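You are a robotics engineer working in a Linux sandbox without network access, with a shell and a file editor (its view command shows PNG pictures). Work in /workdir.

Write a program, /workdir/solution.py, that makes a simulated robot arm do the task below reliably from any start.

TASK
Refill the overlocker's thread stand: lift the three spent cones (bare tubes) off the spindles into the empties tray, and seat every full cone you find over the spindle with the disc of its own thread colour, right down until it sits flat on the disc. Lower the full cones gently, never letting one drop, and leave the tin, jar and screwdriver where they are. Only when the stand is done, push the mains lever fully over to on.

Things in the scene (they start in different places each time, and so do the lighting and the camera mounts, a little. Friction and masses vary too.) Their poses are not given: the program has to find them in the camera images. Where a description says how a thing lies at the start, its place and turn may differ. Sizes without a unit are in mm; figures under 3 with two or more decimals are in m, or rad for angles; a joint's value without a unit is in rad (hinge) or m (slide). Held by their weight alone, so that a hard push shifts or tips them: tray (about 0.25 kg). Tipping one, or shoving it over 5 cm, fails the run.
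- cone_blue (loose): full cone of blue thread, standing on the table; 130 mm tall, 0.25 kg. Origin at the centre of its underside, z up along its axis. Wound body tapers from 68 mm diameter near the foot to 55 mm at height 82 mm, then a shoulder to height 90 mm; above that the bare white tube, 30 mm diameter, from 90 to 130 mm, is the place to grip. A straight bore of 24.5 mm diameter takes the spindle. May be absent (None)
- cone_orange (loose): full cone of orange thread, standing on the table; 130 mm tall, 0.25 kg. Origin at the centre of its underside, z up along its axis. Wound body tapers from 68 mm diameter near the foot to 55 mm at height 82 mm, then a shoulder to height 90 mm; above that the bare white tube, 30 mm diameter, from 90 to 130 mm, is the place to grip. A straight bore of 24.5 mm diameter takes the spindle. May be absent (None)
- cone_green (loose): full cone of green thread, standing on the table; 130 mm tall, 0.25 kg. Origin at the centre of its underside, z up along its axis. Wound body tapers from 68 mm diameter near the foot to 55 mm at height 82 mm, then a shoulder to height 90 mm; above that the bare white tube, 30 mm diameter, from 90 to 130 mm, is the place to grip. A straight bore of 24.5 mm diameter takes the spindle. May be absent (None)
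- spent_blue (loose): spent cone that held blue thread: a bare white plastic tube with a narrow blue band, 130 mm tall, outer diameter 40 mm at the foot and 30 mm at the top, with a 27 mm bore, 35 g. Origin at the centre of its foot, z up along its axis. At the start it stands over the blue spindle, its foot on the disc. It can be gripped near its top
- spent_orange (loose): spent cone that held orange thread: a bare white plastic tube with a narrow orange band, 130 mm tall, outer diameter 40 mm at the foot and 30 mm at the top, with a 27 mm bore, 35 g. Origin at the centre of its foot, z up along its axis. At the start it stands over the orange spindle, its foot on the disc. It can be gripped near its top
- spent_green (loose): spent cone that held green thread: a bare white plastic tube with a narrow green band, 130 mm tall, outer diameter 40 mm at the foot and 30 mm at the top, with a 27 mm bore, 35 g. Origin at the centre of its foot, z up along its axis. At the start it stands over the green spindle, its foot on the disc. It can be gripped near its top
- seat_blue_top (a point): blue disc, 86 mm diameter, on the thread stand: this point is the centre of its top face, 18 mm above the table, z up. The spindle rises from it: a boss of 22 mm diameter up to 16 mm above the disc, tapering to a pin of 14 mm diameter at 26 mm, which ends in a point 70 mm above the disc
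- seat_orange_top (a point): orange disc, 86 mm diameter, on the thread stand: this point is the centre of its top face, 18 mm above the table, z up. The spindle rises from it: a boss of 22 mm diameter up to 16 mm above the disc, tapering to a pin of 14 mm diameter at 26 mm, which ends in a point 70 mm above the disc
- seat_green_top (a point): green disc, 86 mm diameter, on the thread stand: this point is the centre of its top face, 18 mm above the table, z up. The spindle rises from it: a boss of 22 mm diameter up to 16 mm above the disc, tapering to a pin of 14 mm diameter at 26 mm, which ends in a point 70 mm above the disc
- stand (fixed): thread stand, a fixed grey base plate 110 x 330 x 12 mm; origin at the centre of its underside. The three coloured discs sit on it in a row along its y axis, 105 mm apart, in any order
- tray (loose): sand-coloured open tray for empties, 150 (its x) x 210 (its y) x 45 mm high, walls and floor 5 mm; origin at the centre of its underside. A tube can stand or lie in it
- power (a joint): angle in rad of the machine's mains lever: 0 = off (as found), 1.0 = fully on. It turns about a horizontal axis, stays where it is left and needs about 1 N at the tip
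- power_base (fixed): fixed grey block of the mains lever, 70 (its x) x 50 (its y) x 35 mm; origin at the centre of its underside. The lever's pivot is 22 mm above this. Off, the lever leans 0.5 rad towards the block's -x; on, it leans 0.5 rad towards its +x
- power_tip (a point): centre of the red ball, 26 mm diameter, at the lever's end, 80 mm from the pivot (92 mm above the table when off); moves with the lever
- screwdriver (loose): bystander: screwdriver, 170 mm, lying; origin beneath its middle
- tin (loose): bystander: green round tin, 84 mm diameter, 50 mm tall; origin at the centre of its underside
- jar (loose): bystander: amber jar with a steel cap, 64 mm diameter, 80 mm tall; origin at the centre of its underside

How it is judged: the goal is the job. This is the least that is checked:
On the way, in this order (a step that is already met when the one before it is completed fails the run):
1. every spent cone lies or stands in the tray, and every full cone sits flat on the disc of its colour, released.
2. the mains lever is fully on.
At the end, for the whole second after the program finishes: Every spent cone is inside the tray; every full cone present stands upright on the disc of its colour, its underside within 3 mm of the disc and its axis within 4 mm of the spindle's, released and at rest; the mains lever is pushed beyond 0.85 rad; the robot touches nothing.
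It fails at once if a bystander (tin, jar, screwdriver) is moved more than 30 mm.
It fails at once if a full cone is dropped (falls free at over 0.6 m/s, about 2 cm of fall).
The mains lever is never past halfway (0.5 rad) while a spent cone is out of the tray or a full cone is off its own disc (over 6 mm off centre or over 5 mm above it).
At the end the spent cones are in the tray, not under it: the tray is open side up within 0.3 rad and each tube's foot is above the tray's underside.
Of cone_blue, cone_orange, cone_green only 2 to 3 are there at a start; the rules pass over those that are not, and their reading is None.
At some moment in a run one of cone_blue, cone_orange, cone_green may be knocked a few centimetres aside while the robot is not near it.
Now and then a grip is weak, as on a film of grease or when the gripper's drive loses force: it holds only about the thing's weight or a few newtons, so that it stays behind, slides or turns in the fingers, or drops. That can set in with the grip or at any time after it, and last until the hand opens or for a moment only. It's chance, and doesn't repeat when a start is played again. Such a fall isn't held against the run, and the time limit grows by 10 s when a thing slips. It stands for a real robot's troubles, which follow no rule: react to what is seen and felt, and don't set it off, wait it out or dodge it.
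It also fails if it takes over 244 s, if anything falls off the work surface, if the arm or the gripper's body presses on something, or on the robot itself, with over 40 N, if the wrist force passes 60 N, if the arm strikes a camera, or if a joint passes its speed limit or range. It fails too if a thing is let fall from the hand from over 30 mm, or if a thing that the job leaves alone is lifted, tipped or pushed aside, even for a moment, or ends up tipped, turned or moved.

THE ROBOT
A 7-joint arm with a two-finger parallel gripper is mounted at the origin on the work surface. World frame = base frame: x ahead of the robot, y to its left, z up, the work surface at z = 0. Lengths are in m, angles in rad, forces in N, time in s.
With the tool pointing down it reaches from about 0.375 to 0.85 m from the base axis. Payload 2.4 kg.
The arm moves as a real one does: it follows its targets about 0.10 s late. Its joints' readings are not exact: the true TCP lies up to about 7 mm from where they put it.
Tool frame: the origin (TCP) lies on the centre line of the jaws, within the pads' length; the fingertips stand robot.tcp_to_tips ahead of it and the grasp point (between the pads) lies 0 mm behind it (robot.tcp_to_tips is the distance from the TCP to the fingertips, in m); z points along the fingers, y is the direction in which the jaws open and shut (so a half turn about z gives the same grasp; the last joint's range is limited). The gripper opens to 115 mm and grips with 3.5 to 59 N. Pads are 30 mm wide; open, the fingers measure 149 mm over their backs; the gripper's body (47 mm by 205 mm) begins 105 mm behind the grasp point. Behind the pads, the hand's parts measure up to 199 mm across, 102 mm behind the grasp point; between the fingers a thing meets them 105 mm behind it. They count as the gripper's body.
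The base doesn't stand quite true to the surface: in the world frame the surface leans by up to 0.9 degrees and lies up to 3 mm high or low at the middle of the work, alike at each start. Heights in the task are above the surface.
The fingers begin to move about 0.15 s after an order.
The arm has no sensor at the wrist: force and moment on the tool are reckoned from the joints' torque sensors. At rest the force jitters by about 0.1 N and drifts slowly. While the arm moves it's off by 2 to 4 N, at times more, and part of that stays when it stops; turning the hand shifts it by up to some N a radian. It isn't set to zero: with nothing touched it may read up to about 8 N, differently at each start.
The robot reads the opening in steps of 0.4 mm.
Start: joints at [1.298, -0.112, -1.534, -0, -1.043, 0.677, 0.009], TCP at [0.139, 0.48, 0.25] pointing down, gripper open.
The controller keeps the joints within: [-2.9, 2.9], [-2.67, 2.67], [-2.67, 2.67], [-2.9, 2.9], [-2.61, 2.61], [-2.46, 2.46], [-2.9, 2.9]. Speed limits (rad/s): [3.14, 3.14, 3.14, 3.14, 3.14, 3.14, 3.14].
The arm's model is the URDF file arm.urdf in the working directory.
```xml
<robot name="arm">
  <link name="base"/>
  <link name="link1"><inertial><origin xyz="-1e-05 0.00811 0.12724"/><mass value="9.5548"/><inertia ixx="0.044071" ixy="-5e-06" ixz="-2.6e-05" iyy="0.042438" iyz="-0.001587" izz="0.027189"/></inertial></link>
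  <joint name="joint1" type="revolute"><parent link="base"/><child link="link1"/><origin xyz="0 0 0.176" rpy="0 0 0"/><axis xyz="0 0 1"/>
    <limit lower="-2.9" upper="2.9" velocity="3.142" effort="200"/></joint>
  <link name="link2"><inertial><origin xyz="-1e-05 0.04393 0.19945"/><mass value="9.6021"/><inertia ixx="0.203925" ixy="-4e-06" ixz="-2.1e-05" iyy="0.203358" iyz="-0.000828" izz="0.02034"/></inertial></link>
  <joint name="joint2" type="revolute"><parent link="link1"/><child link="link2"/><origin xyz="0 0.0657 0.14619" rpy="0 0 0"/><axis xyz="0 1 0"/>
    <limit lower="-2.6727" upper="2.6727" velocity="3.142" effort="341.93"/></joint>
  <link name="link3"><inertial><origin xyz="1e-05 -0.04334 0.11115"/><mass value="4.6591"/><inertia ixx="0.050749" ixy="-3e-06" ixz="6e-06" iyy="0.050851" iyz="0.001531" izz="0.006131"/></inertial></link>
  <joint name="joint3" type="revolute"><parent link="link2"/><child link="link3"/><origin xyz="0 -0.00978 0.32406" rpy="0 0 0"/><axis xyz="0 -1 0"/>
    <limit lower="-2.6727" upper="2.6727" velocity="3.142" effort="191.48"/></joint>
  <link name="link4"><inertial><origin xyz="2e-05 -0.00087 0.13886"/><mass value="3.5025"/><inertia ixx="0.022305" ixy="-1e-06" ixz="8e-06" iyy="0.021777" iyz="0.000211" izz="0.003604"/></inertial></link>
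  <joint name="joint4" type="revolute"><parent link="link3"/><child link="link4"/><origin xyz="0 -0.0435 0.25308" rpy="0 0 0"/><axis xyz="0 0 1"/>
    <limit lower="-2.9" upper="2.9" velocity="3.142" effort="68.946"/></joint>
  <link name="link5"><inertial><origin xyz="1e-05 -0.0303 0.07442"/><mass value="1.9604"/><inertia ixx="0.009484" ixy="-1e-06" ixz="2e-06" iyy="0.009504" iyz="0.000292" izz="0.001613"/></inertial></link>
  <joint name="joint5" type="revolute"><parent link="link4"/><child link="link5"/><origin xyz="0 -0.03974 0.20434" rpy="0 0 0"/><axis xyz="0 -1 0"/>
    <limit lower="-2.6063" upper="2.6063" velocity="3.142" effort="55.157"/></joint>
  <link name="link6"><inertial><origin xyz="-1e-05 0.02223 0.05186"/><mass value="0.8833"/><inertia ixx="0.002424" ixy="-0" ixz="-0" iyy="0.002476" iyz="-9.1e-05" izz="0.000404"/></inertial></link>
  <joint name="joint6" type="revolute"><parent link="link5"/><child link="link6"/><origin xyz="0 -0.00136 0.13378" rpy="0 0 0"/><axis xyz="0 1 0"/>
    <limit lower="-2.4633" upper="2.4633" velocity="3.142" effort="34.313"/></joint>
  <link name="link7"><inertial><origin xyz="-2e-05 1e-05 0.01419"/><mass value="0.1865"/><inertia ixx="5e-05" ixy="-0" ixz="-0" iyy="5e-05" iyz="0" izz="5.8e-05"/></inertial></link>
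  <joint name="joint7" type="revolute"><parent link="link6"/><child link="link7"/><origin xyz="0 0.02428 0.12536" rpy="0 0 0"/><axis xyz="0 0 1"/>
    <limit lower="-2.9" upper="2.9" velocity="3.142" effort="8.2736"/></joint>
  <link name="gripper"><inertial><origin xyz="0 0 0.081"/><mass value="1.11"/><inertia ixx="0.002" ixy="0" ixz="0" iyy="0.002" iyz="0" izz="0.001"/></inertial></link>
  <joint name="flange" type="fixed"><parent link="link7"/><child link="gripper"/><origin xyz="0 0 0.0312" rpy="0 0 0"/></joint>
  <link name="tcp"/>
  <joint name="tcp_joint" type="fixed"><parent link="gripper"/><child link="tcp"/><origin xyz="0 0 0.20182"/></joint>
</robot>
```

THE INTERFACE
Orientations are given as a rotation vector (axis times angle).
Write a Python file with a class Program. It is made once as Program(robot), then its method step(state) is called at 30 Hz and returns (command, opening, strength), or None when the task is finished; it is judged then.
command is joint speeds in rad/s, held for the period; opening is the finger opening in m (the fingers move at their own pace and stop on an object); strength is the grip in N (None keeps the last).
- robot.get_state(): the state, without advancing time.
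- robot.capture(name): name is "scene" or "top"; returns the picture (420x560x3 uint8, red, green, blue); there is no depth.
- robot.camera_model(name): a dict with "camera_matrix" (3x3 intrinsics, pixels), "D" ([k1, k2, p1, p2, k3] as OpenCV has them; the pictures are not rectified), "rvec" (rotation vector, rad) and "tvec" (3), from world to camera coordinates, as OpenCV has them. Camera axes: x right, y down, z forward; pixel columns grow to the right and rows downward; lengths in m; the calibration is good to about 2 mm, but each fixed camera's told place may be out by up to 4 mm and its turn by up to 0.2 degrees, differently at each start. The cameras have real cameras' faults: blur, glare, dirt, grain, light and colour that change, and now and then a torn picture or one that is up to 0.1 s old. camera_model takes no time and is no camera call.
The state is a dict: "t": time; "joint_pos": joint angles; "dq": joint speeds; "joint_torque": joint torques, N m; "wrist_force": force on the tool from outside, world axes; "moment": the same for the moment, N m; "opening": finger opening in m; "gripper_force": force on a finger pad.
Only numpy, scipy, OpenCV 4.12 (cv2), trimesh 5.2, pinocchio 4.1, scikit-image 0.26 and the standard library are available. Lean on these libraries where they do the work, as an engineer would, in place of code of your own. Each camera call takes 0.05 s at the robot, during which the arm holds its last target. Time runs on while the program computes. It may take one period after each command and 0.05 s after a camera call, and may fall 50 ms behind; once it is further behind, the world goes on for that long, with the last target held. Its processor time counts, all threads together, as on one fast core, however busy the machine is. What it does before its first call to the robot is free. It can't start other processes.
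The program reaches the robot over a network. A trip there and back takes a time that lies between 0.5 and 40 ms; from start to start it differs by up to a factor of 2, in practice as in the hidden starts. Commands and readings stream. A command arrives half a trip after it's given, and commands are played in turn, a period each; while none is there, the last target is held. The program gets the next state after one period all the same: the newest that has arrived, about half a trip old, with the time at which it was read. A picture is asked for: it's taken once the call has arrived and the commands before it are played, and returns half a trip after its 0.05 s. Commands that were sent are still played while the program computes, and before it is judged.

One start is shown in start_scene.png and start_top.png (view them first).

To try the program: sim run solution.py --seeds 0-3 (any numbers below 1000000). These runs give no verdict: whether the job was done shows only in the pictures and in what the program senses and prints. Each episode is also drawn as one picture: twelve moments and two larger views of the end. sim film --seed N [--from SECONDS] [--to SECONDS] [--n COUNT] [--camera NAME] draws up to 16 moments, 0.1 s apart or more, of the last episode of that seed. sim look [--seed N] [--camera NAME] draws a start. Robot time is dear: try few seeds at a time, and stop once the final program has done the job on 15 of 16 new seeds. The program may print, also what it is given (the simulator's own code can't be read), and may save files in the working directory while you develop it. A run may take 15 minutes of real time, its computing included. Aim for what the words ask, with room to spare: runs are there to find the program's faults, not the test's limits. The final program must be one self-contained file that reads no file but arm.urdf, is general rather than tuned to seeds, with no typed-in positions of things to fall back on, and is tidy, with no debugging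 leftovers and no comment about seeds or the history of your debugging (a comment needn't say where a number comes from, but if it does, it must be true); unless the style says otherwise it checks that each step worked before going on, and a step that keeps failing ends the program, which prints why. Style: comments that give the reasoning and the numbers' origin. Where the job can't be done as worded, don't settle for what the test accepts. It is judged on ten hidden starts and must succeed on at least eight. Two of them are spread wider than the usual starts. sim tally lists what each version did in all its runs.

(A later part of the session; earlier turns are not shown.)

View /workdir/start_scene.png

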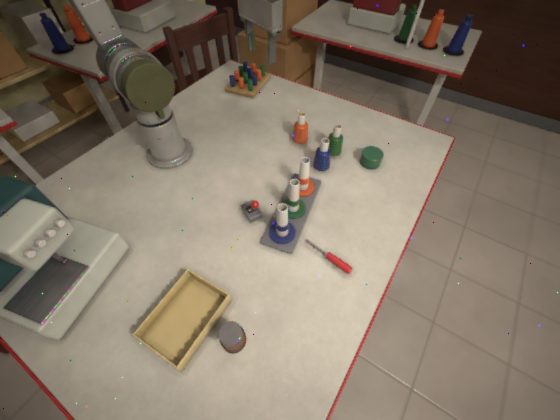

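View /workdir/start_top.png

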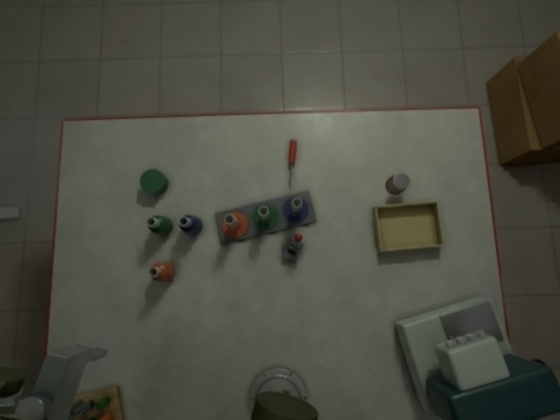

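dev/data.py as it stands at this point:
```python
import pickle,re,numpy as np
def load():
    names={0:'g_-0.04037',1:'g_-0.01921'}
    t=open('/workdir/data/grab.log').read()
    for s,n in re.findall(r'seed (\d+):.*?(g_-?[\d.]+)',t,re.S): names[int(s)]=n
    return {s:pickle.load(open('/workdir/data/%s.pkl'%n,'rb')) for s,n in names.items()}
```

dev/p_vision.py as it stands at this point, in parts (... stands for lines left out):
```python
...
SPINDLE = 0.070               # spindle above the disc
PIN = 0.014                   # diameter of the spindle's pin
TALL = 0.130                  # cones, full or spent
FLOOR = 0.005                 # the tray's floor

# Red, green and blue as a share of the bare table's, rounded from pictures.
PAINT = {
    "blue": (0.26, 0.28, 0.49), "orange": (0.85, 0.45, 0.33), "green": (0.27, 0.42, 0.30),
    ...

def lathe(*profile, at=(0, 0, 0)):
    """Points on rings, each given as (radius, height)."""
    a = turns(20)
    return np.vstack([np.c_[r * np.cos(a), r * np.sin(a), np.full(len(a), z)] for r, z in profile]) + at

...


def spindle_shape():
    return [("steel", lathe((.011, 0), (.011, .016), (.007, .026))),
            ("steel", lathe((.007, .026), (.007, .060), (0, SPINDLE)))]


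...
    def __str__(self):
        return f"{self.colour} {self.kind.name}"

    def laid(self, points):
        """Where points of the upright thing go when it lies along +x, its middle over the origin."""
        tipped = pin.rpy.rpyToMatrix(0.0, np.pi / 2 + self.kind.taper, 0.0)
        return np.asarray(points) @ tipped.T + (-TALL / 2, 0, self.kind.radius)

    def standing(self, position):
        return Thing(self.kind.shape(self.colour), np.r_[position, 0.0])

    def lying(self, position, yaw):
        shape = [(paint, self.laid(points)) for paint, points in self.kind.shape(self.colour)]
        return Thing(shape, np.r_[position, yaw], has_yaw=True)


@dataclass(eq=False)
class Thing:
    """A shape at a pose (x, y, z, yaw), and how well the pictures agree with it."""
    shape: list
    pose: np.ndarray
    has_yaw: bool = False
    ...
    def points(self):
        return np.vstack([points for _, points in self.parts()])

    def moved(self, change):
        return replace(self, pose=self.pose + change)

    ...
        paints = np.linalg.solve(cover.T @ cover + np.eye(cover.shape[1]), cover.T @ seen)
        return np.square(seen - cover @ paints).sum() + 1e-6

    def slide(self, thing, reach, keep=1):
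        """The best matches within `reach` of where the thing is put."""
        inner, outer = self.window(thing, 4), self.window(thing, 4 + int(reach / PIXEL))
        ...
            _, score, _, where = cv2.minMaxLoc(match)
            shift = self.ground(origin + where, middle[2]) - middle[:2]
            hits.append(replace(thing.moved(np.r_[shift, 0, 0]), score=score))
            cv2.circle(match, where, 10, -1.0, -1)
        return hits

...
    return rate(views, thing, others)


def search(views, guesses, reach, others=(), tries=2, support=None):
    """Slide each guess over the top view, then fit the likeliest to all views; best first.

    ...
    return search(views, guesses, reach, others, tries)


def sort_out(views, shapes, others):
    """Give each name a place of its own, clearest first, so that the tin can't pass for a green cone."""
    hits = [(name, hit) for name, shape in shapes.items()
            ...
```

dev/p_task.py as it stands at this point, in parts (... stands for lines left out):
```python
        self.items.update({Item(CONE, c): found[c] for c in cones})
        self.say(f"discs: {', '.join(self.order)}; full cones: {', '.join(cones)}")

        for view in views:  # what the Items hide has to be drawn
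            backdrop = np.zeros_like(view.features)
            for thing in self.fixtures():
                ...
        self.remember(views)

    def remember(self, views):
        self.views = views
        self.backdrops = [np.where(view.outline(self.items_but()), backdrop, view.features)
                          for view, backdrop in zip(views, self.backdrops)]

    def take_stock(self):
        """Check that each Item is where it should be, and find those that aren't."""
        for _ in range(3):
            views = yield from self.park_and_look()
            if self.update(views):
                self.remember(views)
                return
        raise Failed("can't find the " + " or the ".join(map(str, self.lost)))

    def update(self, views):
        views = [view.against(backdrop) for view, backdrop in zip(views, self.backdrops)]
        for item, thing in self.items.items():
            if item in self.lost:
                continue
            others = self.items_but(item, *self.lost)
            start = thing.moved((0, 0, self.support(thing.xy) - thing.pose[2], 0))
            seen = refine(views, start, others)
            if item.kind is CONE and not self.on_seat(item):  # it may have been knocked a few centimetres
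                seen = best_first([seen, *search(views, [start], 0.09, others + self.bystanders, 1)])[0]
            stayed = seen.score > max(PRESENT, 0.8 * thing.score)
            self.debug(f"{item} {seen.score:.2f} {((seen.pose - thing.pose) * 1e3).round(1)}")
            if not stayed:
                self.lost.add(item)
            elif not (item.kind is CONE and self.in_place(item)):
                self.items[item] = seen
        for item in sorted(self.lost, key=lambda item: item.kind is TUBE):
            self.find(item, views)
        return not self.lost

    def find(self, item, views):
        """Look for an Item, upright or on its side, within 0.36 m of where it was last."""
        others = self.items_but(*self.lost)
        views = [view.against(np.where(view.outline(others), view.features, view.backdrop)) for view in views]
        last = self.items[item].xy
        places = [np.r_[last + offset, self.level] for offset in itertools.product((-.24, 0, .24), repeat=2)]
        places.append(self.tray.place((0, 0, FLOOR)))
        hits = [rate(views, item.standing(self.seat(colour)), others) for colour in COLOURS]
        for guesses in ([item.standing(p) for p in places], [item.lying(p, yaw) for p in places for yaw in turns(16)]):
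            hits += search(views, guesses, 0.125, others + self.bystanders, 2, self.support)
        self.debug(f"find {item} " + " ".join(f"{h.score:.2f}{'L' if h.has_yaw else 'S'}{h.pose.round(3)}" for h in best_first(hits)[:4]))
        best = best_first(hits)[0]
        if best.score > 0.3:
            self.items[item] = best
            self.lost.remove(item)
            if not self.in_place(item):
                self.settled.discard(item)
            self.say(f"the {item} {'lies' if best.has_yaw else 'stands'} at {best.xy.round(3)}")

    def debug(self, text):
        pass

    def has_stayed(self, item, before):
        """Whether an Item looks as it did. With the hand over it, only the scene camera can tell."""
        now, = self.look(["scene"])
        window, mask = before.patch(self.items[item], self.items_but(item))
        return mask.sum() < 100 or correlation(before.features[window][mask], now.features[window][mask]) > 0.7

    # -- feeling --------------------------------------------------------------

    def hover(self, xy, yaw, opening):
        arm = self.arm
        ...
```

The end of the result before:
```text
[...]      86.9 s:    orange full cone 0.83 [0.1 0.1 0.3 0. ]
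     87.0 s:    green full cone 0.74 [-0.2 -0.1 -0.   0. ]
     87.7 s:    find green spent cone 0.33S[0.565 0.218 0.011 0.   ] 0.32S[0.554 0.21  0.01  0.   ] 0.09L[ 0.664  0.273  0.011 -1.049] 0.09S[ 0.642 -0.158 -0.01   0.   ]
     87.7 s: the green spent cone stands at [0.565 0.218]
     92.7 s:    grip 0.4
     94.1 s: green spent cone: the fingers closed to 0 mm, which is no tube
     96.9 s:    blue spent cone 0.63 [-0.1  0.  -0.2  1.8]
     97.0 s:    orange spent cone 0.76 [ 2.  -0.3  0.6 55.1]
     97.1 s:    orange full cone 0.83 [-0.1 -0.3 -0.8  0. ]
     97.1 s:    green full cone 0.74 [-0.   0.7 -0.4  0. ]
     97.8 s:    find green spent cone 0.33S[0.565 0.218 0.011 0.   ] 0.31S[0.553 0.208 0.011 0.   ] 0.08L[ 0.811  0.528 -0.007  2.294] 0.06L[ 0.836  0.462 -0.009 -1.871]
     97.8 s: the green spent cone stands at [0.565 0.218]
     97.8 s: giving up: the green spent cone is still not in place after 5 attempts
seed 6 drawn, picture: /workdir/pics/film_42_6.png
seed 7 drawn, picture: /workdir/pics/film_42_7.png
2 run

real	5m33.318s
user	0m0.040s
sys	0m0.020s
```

```bash
cd /workdir; cat > dev/pl.py <<'E'
import sys,pickle;sys.path.insert(0,'dev')
from p_vision import *
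def looks(n):
    P,M,S=pickle.load(open('/workdir/data/log_%s.pklp'%n,'rb')); G={}
    for t,c,im in P: G.setdefault(t,{}).setdefault(c,[]).append(im)
    return [(t,g) for t,g in G.items() if len(g)==2],M,S
if __name__=='__main__':
    L,M,S=looks(sys.argv[1]);rows=[]
    print([round(t,1) for t,_ in L])
    for i in map(int,sys.argv[2:]):
        t,g=L[i];row=[]
        for c,b in (('top',(150,130,480,310)),('scene',(110,150,380,390))):
            im=np.clip(relative_to_table(np.median(g[c],0))*190,0,255).astype(np.uint8)[b[1]:b[3],b[0]:b[2],::-1]
            row.append(cv2.resize(im,(int(im.shape[1]*500/im.shape[0]),500),interpolation=cv2.INTER_CUBIC))
        rows.append(np.hstack(row))
    cv2.imwrite('/workdir/pics/b%s.png'%sys.argv[1],np.vstack(rows))
E
python3 dev/pl.py -0.05236 1 4 6 7;python3 dev/pl.py -0.03534 1 2 4
```

View /workdir/pics/b-0.05236.png

View /workdir/pics/b-0.03534.png

```text
[0.0, 20.6, 32.9, 44.4, 55.5, 66.4, 92.9, 111.1, 125.2]
[0.0, 19.5, 30.6, 42.1, 55.3, 65.5, 75.8, 86.1, 96.3]
```

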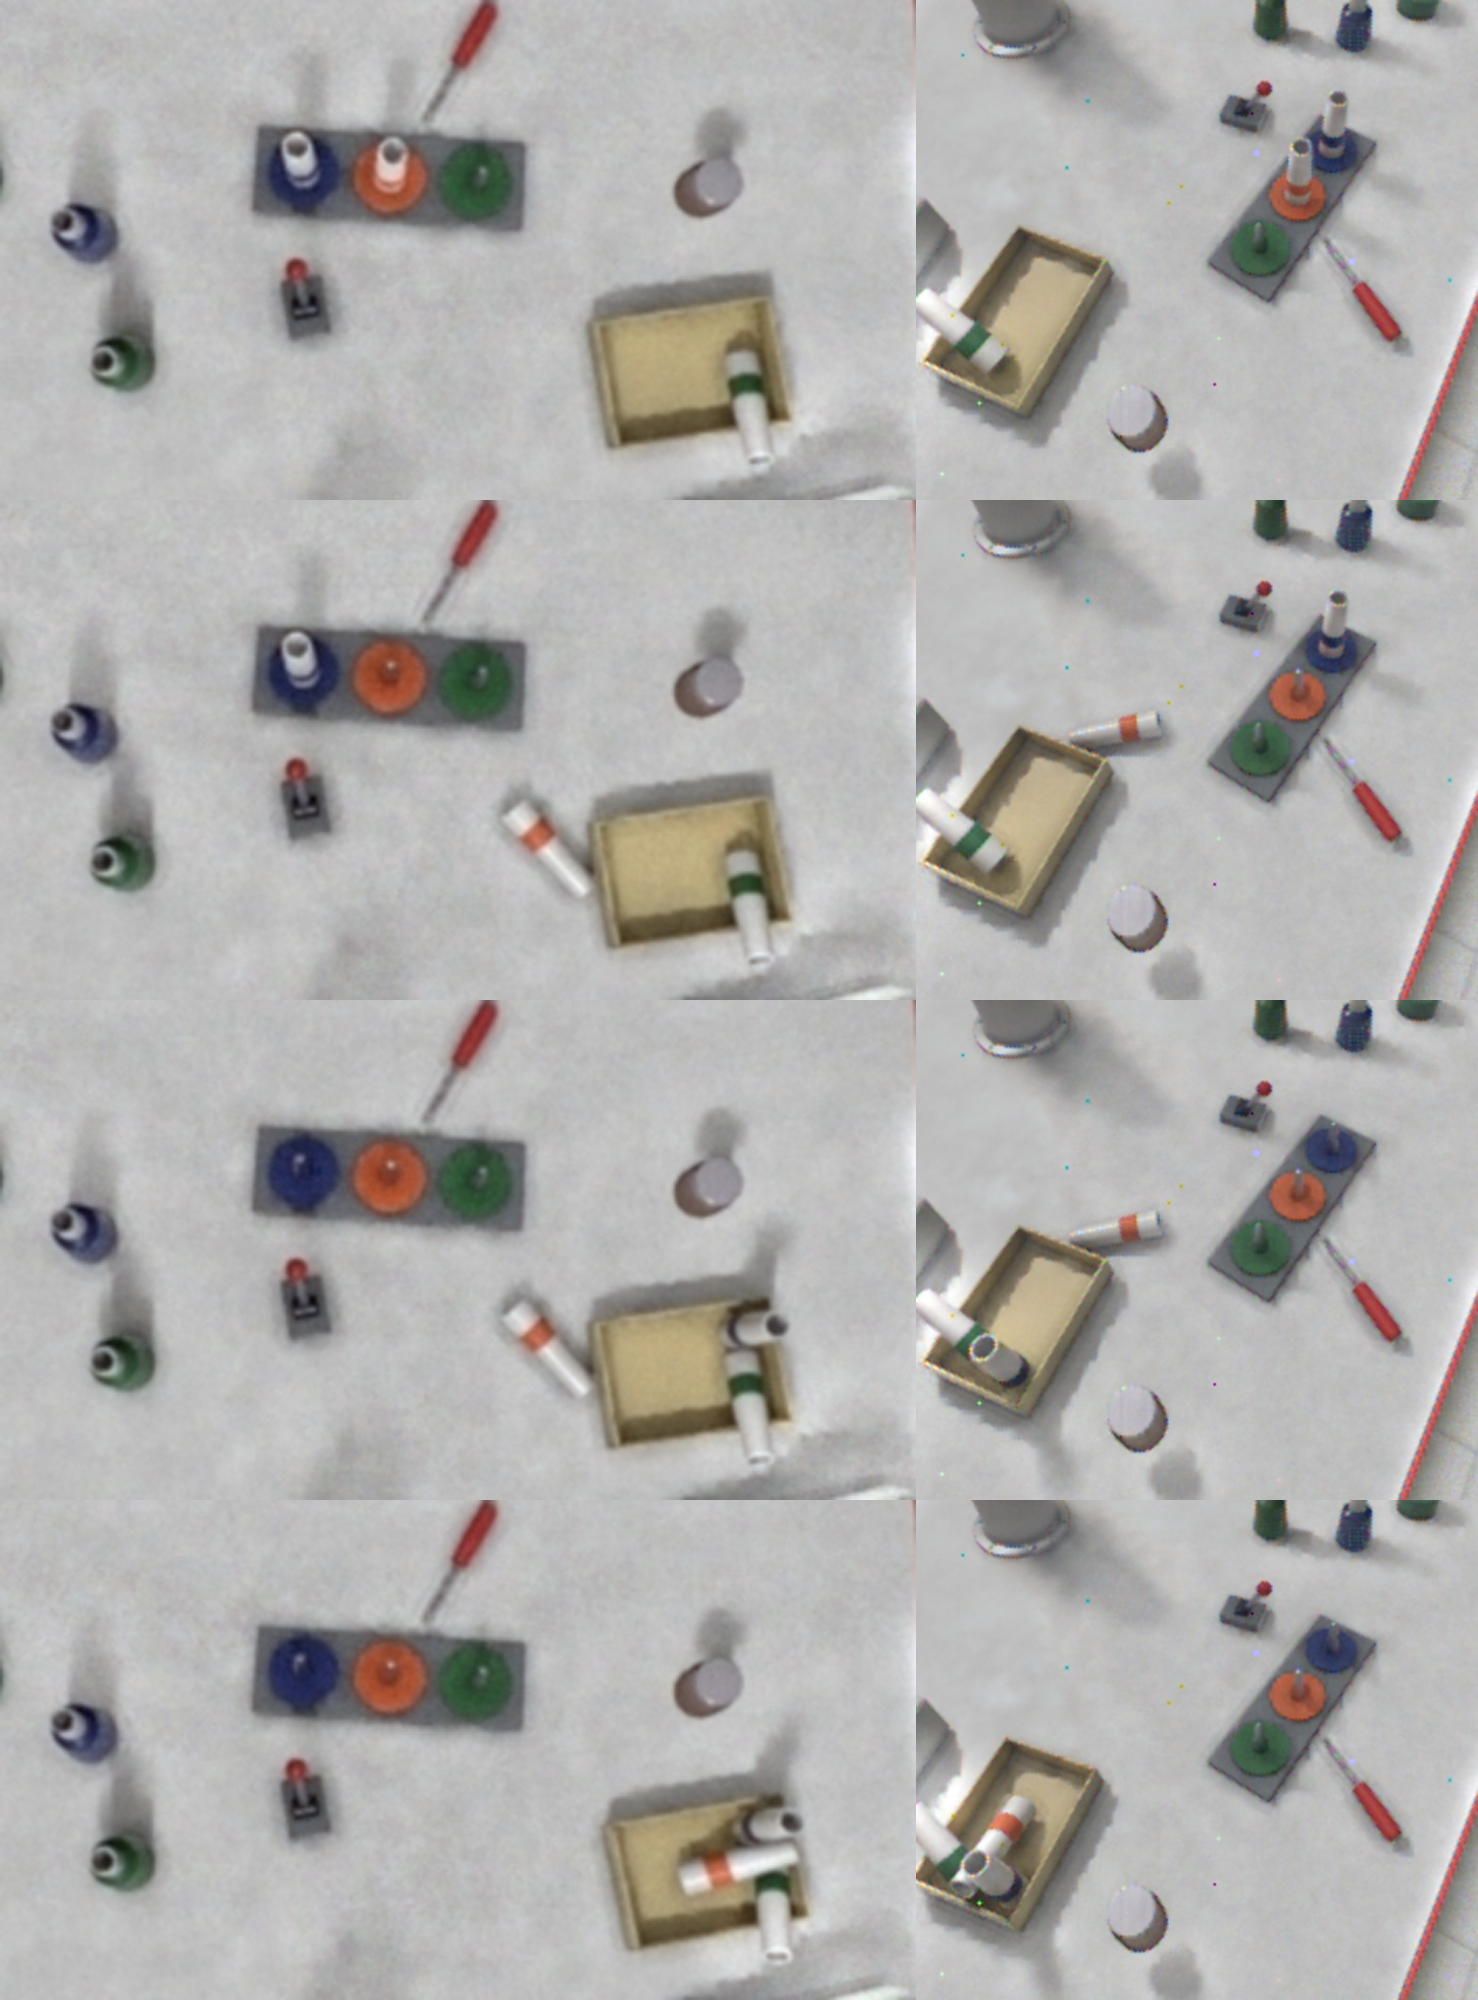

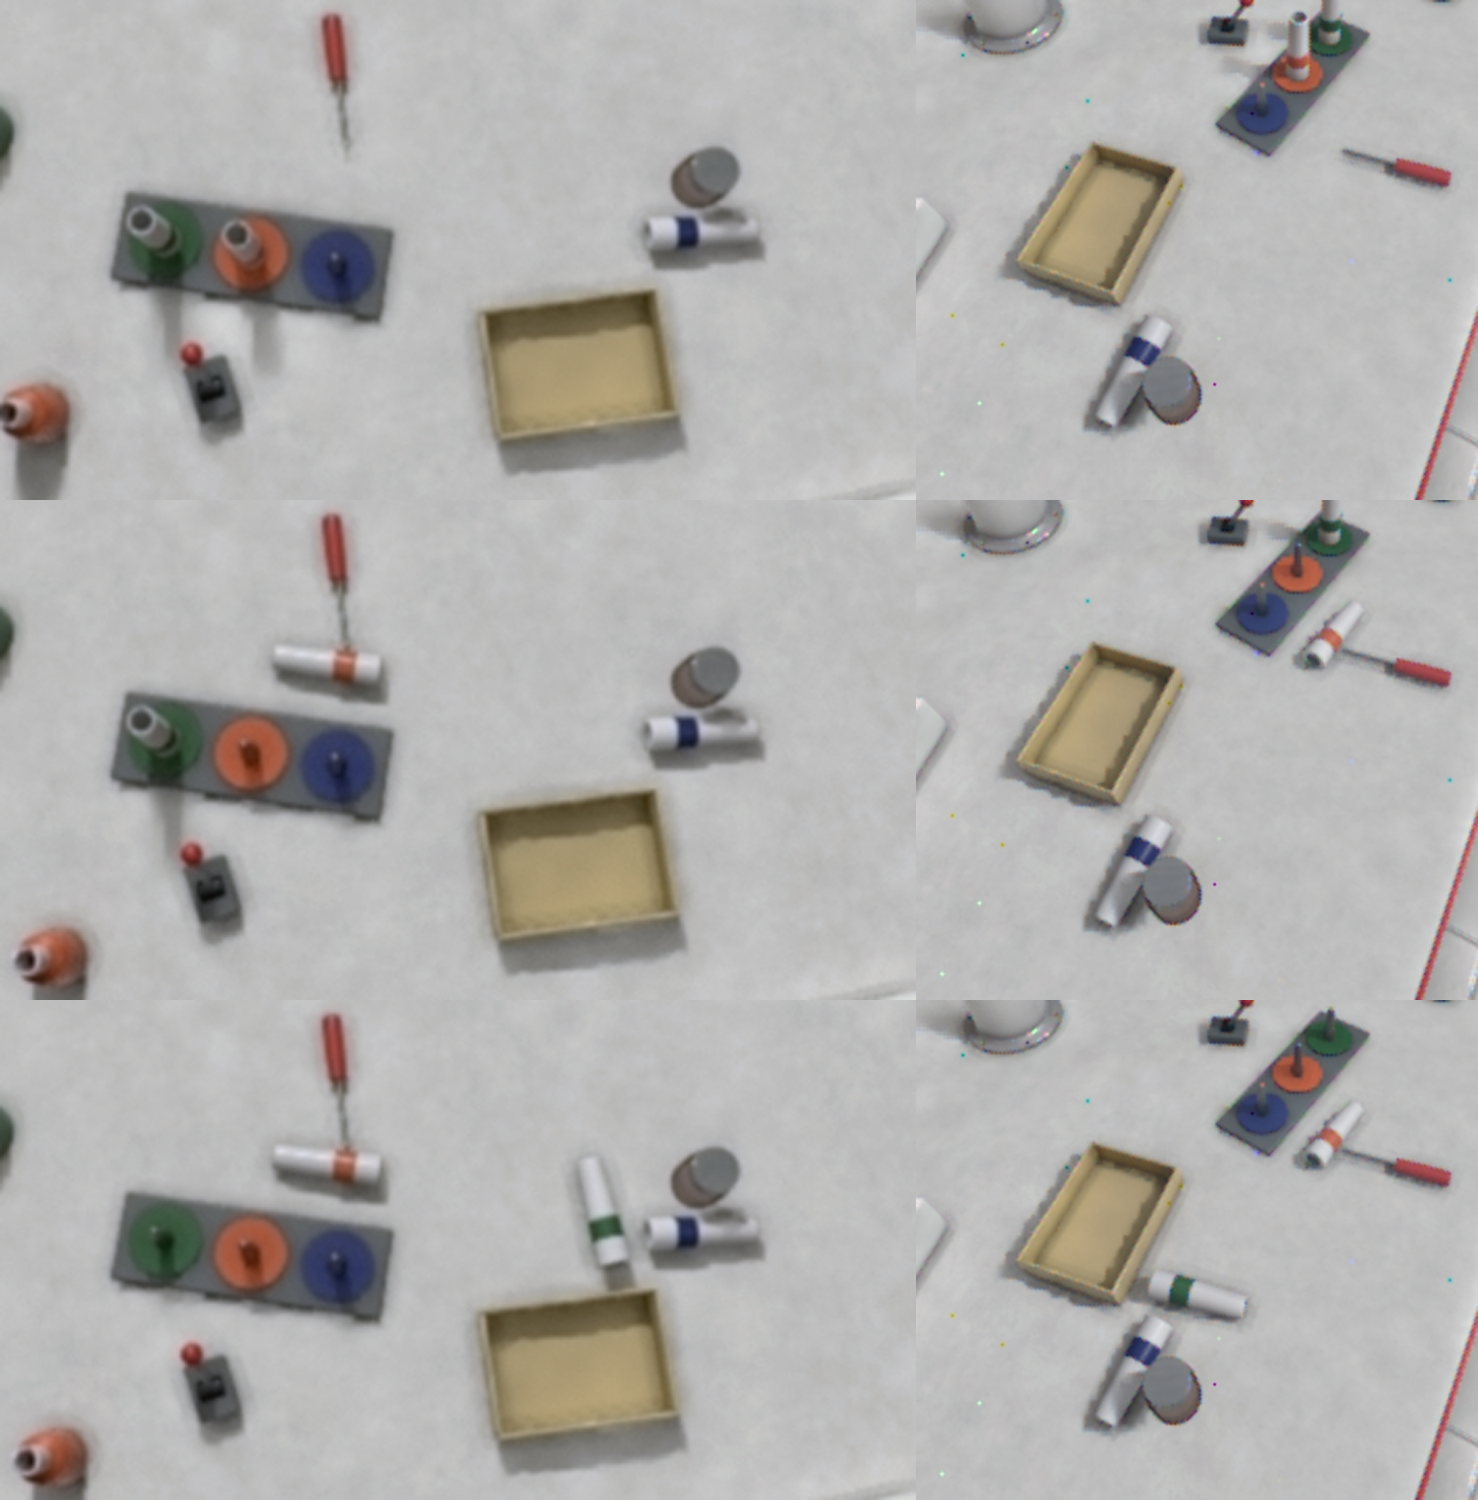

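```bash
cd /workdir; python3 - <<'E'
def sub(f,a,b):
    s=open(f).read(); assert s.count(a)==1,(a,s.count(a)); open(f,'w').write(s.replace(a,b))
def between(f,a,b,new):
    s=open(f).read(); i=s.index(a); j=s.index(b,i) if b else len(s); open(f,'w').write(s[:i]+new+s[j:])
v='dev/p_vision.py';t='dev/p_task.py'
sub(v,'''    return [("steel", lathe((.011, 0), (.011, .016), (.007, .026))),
            ("steel", lathe((.007, .026)''','''    return [("grey", lathe((.011, 0), (.011, .016), (.007, .026))),
            ("grey", lathe((.007, .026)''')
between(v,'    def laid(self','@dataclass','''    def standing(self, position):
        return Thing(self.kind.shape(self.colour), np.r_[position, 0.0])

    def lying(self, position, yaw, lean=0.0):
        """On its side with its middle over `position`; `lean` raises its top, or its foot, off the ground."""
        tipped = pin.rpy.rpyToMatrix(0.0, np.pi / 2 + self.kind.taper - lean, 0.0)
        shape = [(paint, (points - (0, 0, TALL / 2)) @ tipped.T) for paint, points in self.kind.shape(self.colour)]
        lowest = min(points[:, 2].min() for _, points in shape)
        return Thing([(paint, points - (0, 0, lowest)) for paint, points in shape], np.r_[position, yaw], has_yaw=True)


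''')
sub(v,'''    def moved(self, change):''','''    def on_axis(self, station):
        """The point of a cone's axis that is `station` from its foot."""
        foot, top = self.shape[0][1][:RING].mean(0), self.shape[-1][1].mean(0)
        return self.place(foot + (top - foot) * station / TALL)

    def moved(self, change):''')
sub(v,"a = turns(20)","a = turns(RING)")
sub(v,"FLOOR = 0.005                 # the tray's floor\n","FLOOR = 0.005                 # the tray's floor\nRING = 20                     # points that make a circle\n")
open(v,'a').write('''

class Tracker:
    """Finds an Item that may have fallen, in any posture.

    A white tube hardly differs from the table on average, so this doesn't fit
    colours. Each pixel votes instead, for or against showing the Item's thread
    colour or its white, by its hue and by whether it has changed. Votes add up,
    so that standing, lying and leaning can be compared.
    """

    def __init__(self, item, views, bare, others):
        self.item, self.views = item, views
        self.votes = [self.poll(view, drawn, others) for view, drawn in zip(views, bare)]

    def poll(self, view, drawn, others):
        seen = cv2.GaussianBlur(view.features, (3, 3), 0.6)
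        # Against the first picture and against the drawn fixtures: a shadow that has gone is no change.
        change = np.minimum(*[np.linalg.norm(seen - cv2.GaussianBlur(before, (3, 3), 0.6), axis=2)
                              for before in (view.backdrop, drawn)])
        changed = np.clip((change - 0.012) / 0.025, 0, 1)  # grain gives 0.01; a tube's flanks 0.03 and more

        def off(paint, strength=0.75):  # glare and blur leave colours weaker than the paint's
            return np.linalg.norm(seen[..., 1:] - strength * features(PAINT[paint])[1:], axis=2)

        rivals = [off(paint) for paint in (*COLOURS, "white") if paint != self.item.colour] + [off("wall", 1)]
        hue = np.clip((np.min(rivals, axis=0) - off(self.item.colour)) / 0.05, -1, 1)
        neutral = np.clip((0.09 - off("white")) / 0.04, -1, 1)
        weight = 3 if self.item.kind is TUBE else 1  # a tube's band is small, but only it tells tubes apart
        coloured = weight * np.where(hue > 0, changed * hue, 0.5 * hue)
        white = np.where(neutral > 0, changed * neutral - 0.25 * (1 - changed), neutral)
        return (np.dstack([coloured, white]) * ~view.outline(others)).astype(np.float32)

    def stencil(self, view, thing, window):
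        shape = [("white" if paint == "bore" else paint, points) for paint, points in thing.shape]
        cover = view.render(replace(thing, shape=shape), window)[0]
        return np.ascontiguousarray(cover[..., ::-1] if shape[0][0] == "white" else cover)

    def rate(self, thing):
        total = 0.0
        for view, votes in zip(self.views, self.votes):
            window = view.window(thing, 2)
            total += float((self.stencil(view, thing, window) * votes[window]).sum())
        return replace(thing, score=total)

    def peaks(self, guess, reach):
        top = self.views[0]
        return top.slide(guess, reach, 2, lambda inner, outer: cv2.matchTemplate(
            self.votes[0][outer], self.stencil(top, guess, inner), cv2.TM_CCORR))

    def fit(self, thing, lean=0.0):
        def posed(d):  # in steps of 4 mm and 0.1 rad
            position = thing.pose[:3] + 0.004 * d[:3]
            if not thing.has_yaw:
                return self.item.standing(position)
            return self.item.lying(position, thing.pose[3] + 0.1 * d[3], lean + 0.1 * d[4])

        def cost(d):  # it rests on the ground, and more likely lies than leans
            return -self.rate(posed(d)).score + 4 * d[2] ** 2 + (25 * abs(lean + 0.1 * d[4]) if thing.has_yaw else 0)

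        n = 5 if thing.has_yaw else 3
        start = np.vstack([np.zeros(n), 1.5 * np.eye(n)])
        best = minimize(cost, start[0], method="Nelder-Mead",
                        options=dict(initial_simplex=start, xatol=.15, fatol=np.inf, maxfev=150))
        return replace(posed(best.x), score=-best.fun)

    def find(self, seats, support):
        """The best pose anywhere on the table, or over one of the spindles."""
        def grounded(hits, keep):
            hits = best_first(self.rate(hit.moved((0, 0, support(hit.xy) - hit.pose[2], 0))) for hit in hits
                              if in_workspace(hit.xy))
            return hits[:keep]

        places, reach = tiling(2, 4)
        upright = grounded([hit for xy in places for hit in self.peaks(self.item.standing((*xy, 0)), reach)], 2)
        (middle,), reach = tiling(1, 1)
        fallen = grounded([hit for yaw in turns(24) for hit in self.peaks(self.item.lying((*middle, 0), yaw), reach)], 3)
        fits = [self.fit(hit) for hit in upright + fallen] + [self.rate(self.item.standing(seat)) for seat in seats]
        fits += [self.fit(hit, lean) for hit in fallen[:2] for lean in (-0.5, 0.5)]
        return best_first(fits)
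''')
between(v,'    def slide(self','        middle =','''    def slide(self, thing, reach, keep=1, matcher=None):
        """The best matches within `reach` of where the thing is put."""
        inner, outer = self.window(thing, 4), self.window(thing, 4 + int(reach / PIXEL))
        if matcher:
            match = matcher(inner, outer)
        else:
            match = cv2.matchTemplate(self.seen(outer), self.drawn(thing, inner), cv2.TM_CCOEFF_NORMED)
''')
sub(v,"cv2.circle(match, where, 10, -1.0, -1)","cv2.circle(match, where, 10, float(match.min()), -1)")
between(v,'def search(','def sort_out','''def in_workspace(xy):
    return all(lo < value < hi for value, (lo, hi) in zip(xy, WORKSPACE))


def tiling(*counts):
    """Places spread over the workspace, and the reach from each that covers it all."""
    centres = [np.linspace(lo, hi, 2 * n + 1)[1::2] for (lo, hi), n in zip(WORKSPACE, counts)]
    reach = max((hi - lo) / n for (lo, hi), n in zip(WORKSPACE, counts)) / 2 + 2 * PIXEL
    return list(itertools.product(*centres)), reach


def search(views, guesses, reach, others=(), tries=2):
    """Slide each guess over the top view, then fit the likeliest to all views; best first."""
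    top = views[0]
    distinct = []
    for hit in best_first(hit for guess in guesses for hit in top.slide(guess, reach, keep=2))[:100]:
        repeated = any(np.linalg.norm(hit.xy - seen.xy) < .025 for seen in distinct)
        if in_workspace(hit.xy) and not repeated and all(other.distance(hit.xy) > .015 for other in others):
            distinct.append(hit)
    rated = []
    for hit in distinct[:tries + 3]:
        nudges = (0, -.09, .09, -.18, .18) if hit.has_yaw else (0,)
        hit = best_first(top.slide(hit.moved((0, 0, 0, nudge)), .02)[0] for nudge in nudges)[0]
        rated.append(rate(views, hit, others))
    return best_first(refine(views, hit, others) for hit in best_first(rated)[:tries])


def search_table(views, shapes, yaws=(0,), tiles=(3, 6), others=(), tries=2):
    """Search the whole workspace. Tall, thin things need more tiles, as their look changes with their place."""
    places, reach = tiling(*tiles)
    guesses = [Thing(shape, np.array([*xy, 0, yaw]), has_yaw=len(yaws) > 1)
               for shape, xy, yaw in itertools.product(shapes, places, yaws)]
    return search(views, guesses, reach, others, tries)


''')
between(t,'        for view in views:  # what the Items hide','    def debug','''        self.views = views
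        self.backdrops = [np.where(view.outline(self.items_but()), self.draw_fixtures(view), view.features)
                          for view in views]

    def draw_fixtures(self, view):
        picture = np.zeros_like(view.features)
        for thing in self.fixtures():
            window = view.window(thing, 2)
            picture[window] += view.against(picture).drawn(thing, window)
        return picture

    def take_stock(self):
        """Check that each Item is where it should be, and find those that aren't."""
        for _ in range(3):
            self.views = yield from self.park_and_look()
            self.update(self.views)
            if not self.lost:
                return
            yield from self.arm.wait(1.0)  # it may still be rolling
        raise Failed("can't find the " + " or the ".join(map(str, self.lost)))

    def update(self, plain):
        views = [view.against(backdrop) for view, backdrop in zip(plain, self.backdrops)]
        for item, thing in self.items.items():
            if item not in self.lost:
                self.recheck(item, views)
        fallen = [item for item, thing in self.items.items() if thing.has_yaw and item not in self.lost]
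        for item in sorted(self.lost, key=lambda item: item.kind is TUBE) + fallen:
            self.find(item, views)

    def recheck(self, item, views):
        """Follow an upright Item, or mark it lost if it looks much worse than it did."""
        thing = self.items[item]
        if thing.has_yaw:
            return
        others = self.items_but(item, *self.lost)
        start = thing.moved((0, 0, self.support(thing.xy) - thing.pose[2], 0))
        seen = refine(views, start, others)
        if item.kind is CONE and not self.on_seat(item):  # it may have been knocked a few centimetres
            seen = best_first([seen, *search(views, [start], 0.10, others + self.bystanders, 1)])[0]
        self.debug(f"{item} {seen.score:.2f} {((seen.pose - thing.pose) * 1e3).round(1)}")
        if seen.score > max(0.45, 0.8 * thing.score):
            self.items[item] = seen
        else:
            self.lost.add(item)

    def find(self, item, views):
        others = self.items_but(item, *self.lost)
        tracker = Tracker(item, views, [self.draw_fixtures(view) for view in views], others)
        hits = tracker.find([self.seat(colour) for colour in COLOURS], self.support)
        self.debug(f"find {item} " + " ".join(f"{h.score:.0f}{'L' if h.has_yaw else 'S'}{h.pose.round(3)}{(h.on_axis(TALL)-h.on_axis(0))[2]:.3f}" for h in hits[:1]) + str([(round(h.score),h.has_yaw) for h in hits[1:]]))
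        best = hits[0]
        if best.score < 60:
            self.lost.add(item)
            return
        self.items[item] = best if best.has_yaw else refine(views, best, others)
        if not self.in_place(item):
            self.settled.discard(item)
        if item in self.lost:
            self.lost.remove(item)
            self.say(f"the {item} {'lies' if best.has_yaw else 'stands'} at {best.xy.round(3)}")

''')
E
cat > dev/off.py <<'E'
import sys,pickle,time,numpy as np,cv2
src=open('/workdir/dev/p_vision.py').read()+open('/workdir/dev/p_task.py').read()
import types;S=types.ModuleType('S');sys.modules['S']=S;exec(src,S.__dict__)
class Fake:
    tcp_to_tips=.011
    def __init__(s,M): s.M=M;s.k={'top':0,'scene':0}
    def camera_model(s,n): return s.M[n]
    def get_state(s): return {'t':time.process_time()}
    def capture(s,n): s.k[n]+=1; return s.g[n][s.k[n]%3]
def looks(n):
    P,M,_=pickle.load(open('/workdir/data/log_%s.pklp'%n,'rb')); G={}
    for t,c,im in P: G.setdefault(t,{}).setdefault(c,[]).append(im)
    return [g for t,g in G.items() if len(g)==2],M
def draw(p,g,h=420):
    row=[]
    for v,c,b in zip(p.look(),('top','scene'),((110,120,480,310),(110,110,400,390))):
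        im=cv2.undistort(np.median(g[c],0).astype(np.uint8),v.K,p.robot.M[c]['D'])
        im=np.clip(S.relative_to_table(im)*190,0,255).astype(np.uint8)[b[1]:b[3],b[0]:b[2],::-1];k=h/im.shape[0]
        im=cv2.resize(im,None,fx=k,fy=k,interpolation=cv2.INTER_CUBIC)
        for t in p.items.values():
            for _,pts in t.parts(): cv2.polylines(im,[cv2.convexHull((((v.project(pts)-b[:2]+.5)*k-.5)*16).astype(np.int32))],True,(255,0,255),1,cv2.LINE_AA,4)
        row.append(im)
    return np.hstack(row)
if __name__=='__main__':
    L,M=looks(sys.argv[1]);r=Fake(M);r.g=L[0];p=S.Program(r);p.debug=p.say;p.survey();rows=[]
    print({str(i):round(t.score,2) for i,t in p.items.items()})
    for i in map(int,sys.argv[2:]):
        r.g=L[i];print('look',i);p.update(p.look());rows.append(draw(p,L[i]))
    cv2.imwrite('/workdir/pics/b%s.png'%sys.argv[1],np.vstack(rows))
E
cat > dev/t4.py <<'E'
from off import *
from data import load
from multiprocessing import Pool
D=load()
def run(s):
    d=D[s];r=Fake({n:d[n+'_m'] for n in ('top','scene')});r.g=d;p=S.Program(r);p.say=lambda t:0
    F={};so=S.sort_out
    def f(*a): F.update(so(*a)); return F
    S.sort_out=f;p.survey();S.sort_out=so
    return [(round(t.score,2),k,s,t.xy.round(2).tolist()) for k,t in F.items()]+[(round(t.score,2),k,s) for k,t in (('tray',p.tray),('lever',p.lever),('scr',p.bystanders[0]))]
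out=sum(Pool(4).map(run,sorted(D)),[])
for o in sorted(out):
    if o[0]<.64: print(*o)
E
export OMP_NUM_THREADS=1; python3 dev/off.py -0.05236 1 4 6 7;python3 dev/off.py -0.03534 1 2 4; python3 dev/t4.py
```

```text
  9.5 s: discs: green, orange, blue; full cones: blue, green
{'green spent cone': 0.0, 'orange spent cone': 0.0, 'blue spent cone': 0.0, 'blue full cone': 0.73, 'green full cone': 0.71}
look 1
  9.7 s: green spent cone 0.11 [-2.  -2.3 -9.8  0. ]
  9.7 s: orange spent cone 0.88 [0.8 0.3 4.1 0. ]
  9.8 s: blue spent cone 0.81 [0.9 0.7 1.7 0. ]
 10.1 s: blue full cone 0.78 [14.7 61.  -1.2  0. ]
 10.2 s: green full cone 0.72 [ 0.7 -0.8  0.8  0. ]
 11.6 s: find green spent cone 378S[ 0.187 -0.658  0.002  0.   ]0.130[(310, True), (310, True), (310, True), (310, True), (309, True), (308, True), (308, True), (131, False), (27, False), (0, False), (0, False)]
 11.8 s: the green spent cone stands at [ 0.187 -0.658]
look 4
 12.2 s: green spent cone 0.18 [-0.  -0.5 -2.   0. ]
 12.3 s: orange spent cone 0.28 [-15.1   2.9  -4.9   0. ]
 12.4 s: blue spent cone 0.81 [-0.1  0.2  0.9  0. ]
 12.5 s: blue full cone 0.78 [0.5 0.2 0.4 0. ]
 12.7 s: green full cone 0.72 [-0.6  0.8 -0.7  0. ]
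 14.2 s: find green spent cone 315L[ 0.636  0.275 -0.004  0.176]-0.005[(315, True), (315, True), (314, True), (314, True), (312, True), (310, True), (257, False), (130, False), (31, False), (0, False), (-365, False)]
 14.2 s: the green spent cone lies at [0.636 0.275]
 15.6 s: find orange spent cone 671L[ 0.448 -0.278 -0.003 -2.381]0.018[(668, True), (666, True), (666, True), (664, True), (660, True), (574, True), (258, False), (95, False), (0, False), (-108, False), (-226, False)]
 15.6 s: the orange spent cone lies at [ 0.448 -0.278]
look 6
 16.0 s: blue spent cone 0.18 [-33.  -11.3  -1.9   0. ]
 16.1 s: blue full cone 0.79 [-0.4  0.  -1.   0. ]
 16.2 s: green full cone 0.72 [-0.2 -0.5  1.3  0. ]
 17.7 s: find blue spent cone 322S[ 0.471 -0.495  0.007  0.   ]0.130[(254, True), (252, True), (249, True), (222, True), (185, True), (184, True), (184, True), (32, False), (-87, False), (-225, False), (-360, False)]
 17.7 s: the blue spent cone stands at [ 0.471 -0.495]
 19.0 s: find green spent cone 689L[ 0.378 -0.492  0.011 -3.202]0.067[(681, True), (484, True), (300, True), (300, True), (300, True), (298, True), (158, False), (128, False), (29, False), (-330, False), (-360, False)]
 20.2 s: find orange spent cone 668L[ 0.449 -0.278 -0.003 -2.374]0.017[(667, True), (667, True), (662, True), (661, True), (659, True), (581, True), (128, False), (104, False), (-103, False), (-225, False), (-330, False)]
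look 7
 20.5 s: blue spent cone 0.23 [-1.4  4.3 -7.   0. ]
 20.7 s: blue full cone 0.79 [0.3 0.4 0.5 0. ]
 20.8 s: green full cone 0.72 [ 0.   0.3 -0.3  0. ]
 22.0 s: find blue spent cone 559L[ 0.509 -0.558 -0.006 -2.996]-0.005[(558, True), (553, True), (553, True), (526, True), (523, True), (507, True), (339, False), (269, False), (-81, False), (-224, False), (-349, False)]
 22.0 s: the blue spent cone lies at [ 0.509 -0.558]
 23.2 s: find green spent cone 988L[ 0.44  -0.518  0.011  0.094]-0.034[(985, True), (967, True), (954, True), (486, True), (483, True), (440, True), (181, False), (123, False), (28, False), (-328, False), (-349, False)]
 24.4 s: find orange spent cone 294L[ 0.634  0.275 -0.003  0.163]-0.005[(294, True), (294, True), (293, True), (292, True), (291, True), (291, True), (181, False), (123, False), (-87, False), (-224, False), (-328, False)]
  9.1 s: discs: blue, orange, green; full cones: orange, green
{'blue spent cone': 0.0, 'orange spent cone': 0.0, 'green spent cone': 0.0, 'orange full cone': 0.81, 'green full cone': 0.73}
look 1
  9.2 s: blue spent cone 0.21 [-0.2  0.4  2.5  0. ]
  9.3 s: orange spent cone 0.80 [2.  1.7 2.6 0. ]
  9.3 s: green spent cone 0.63 [1.3 0.4 1.6 0. ]
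  9.5 s: orange full cone 0.82 [-0.  -0.1  0.2  0. ]
  9.6 s: green full cone 0.74 [ 0.3  0.5 -0.9  0. ]
 10.9 s: find blue spent cone 1112L[ 0.588 -0.438  0.005 -1.654]0.011[(1111, True), (1111, True), (1111, True), (1099, True), (1098, True), (1049, True), (214, False), (210, False), (14, False), (0, False), (0, False)]
 10.9 s: the blue spent cone lies at [ 0.588 -0.438]
look 2
 11.3 s: orange spent cone 0.35 [-5.2  0.7 -2.2  0. ]
 11.4 s: green spent cone 0.62 [-0.7  0.1 -0.8  0. ]
 11.6 s: orange full cone 0.82 [-49.9 -24.9   0.3   0. ]
 11.8 s: green full cone 0.73 [-0.1 -0.4  1.   0. ]
 13.4 s: find orange spent cone 483L[ 6.510e-01 -2.400e-02 -1.000e-03 -1.902e+00]-0.006[(483, True), (482, True), (481, True), (480, True), (479, True), (474, True), (108, False), (105, False), (0, False), (-40, False), (-307, False)]
 13.4 s: the orange spent cone lies at [ 0.651 -0.024]
 14.8 s: find blue spent cone 1107L[ 0.587 -0.438  0.002 -1.681]0.013[(1107, True), (1106, True), (1097, True), (1092, True), (1092, True), (1047, True), (211, False), (203, False), (0, False), (-56, False), (-270, False)]
look 4
 15.2 s: green spent cone 0.23 [-26.6 -28.5   3.7   0. ]
 15.4 s: orange full cone 0.82 [-0.2  0.6 -0.9  0. ]
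 15.6 s: green full cone 0.73 [-0.1  0.4 -0.4  0. ]
 17.2 s: find green spent cone 733L[ 0.625 -0.312  0.001  0.084]0.007[(685, True), (684, True), (683, True), (677, True), (676, True), (635, True), (253, False), (251, False), (-44, False), (-298, False), (-308, False)]
 17.2 s: the green spent cone lies at [ 0.625 -0.312]
 18.5 s: find blue spent cone 1116L[ 5.870e-01 -4.380e-01  1.000e-03 -1.649e+00]0.015[(1115, True), (1113, True), (1098, True), (1098, True), (1093, True), (1052, True), (243, False), (243, False), (-61, False), (-253, False), (-298, False)]
 20.1 s: find orange spent cone 478L[ 0.651 -0.023 -0.003 -1.914]-0.009[(478, True), (477, True), (477, True), (477, True), (477, True), (424, True), (181, False), (104, False), (-77, False), (-253, False), (-308, False)]
0.12 blue 29 [0.21, -0.56]
0.2 blue 21 [0.45, 0.62]
0.21 orange 16 [0.24, -0.19]
0.23 blue 14 [0.74, 0.55]
0.23 blue 27 [0.22, -0.58]
0.26 orange 22 [0.35, 0.04]
0.27 blue 20 [0.28, 0.61]
0.27 orange 6 [0.25, -0.43]
0.52 blue 2 [0.6, 0.19]
0.54 orange 0 [0.52, 0.29]
0.56 jar 30 [0.71, -0.41]
0.57 tin 3 [0.69, 0.4]
0.58 jar 25 [0.68, -0.43]
0.59 tin 29 [0.71, 0.43]
0.6 green 0 [0.58, 0.2]
0.6 tray 3
0.61 blue 3 [0.49, 0.38]
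0.61 blue 9 [0.5, 0.35]
0.61 blue 22 [0.41, 0.32]
0.61 tray 20
0.61 tray 31
0.62 jar 12 [0.66, -0.38]
0.62 tray 21
0.63 green 10 [0.41, 0.38]
0.63 green 25 [0.5, 0.37]
0.63 tin 2 [0.69, 0.43]
```

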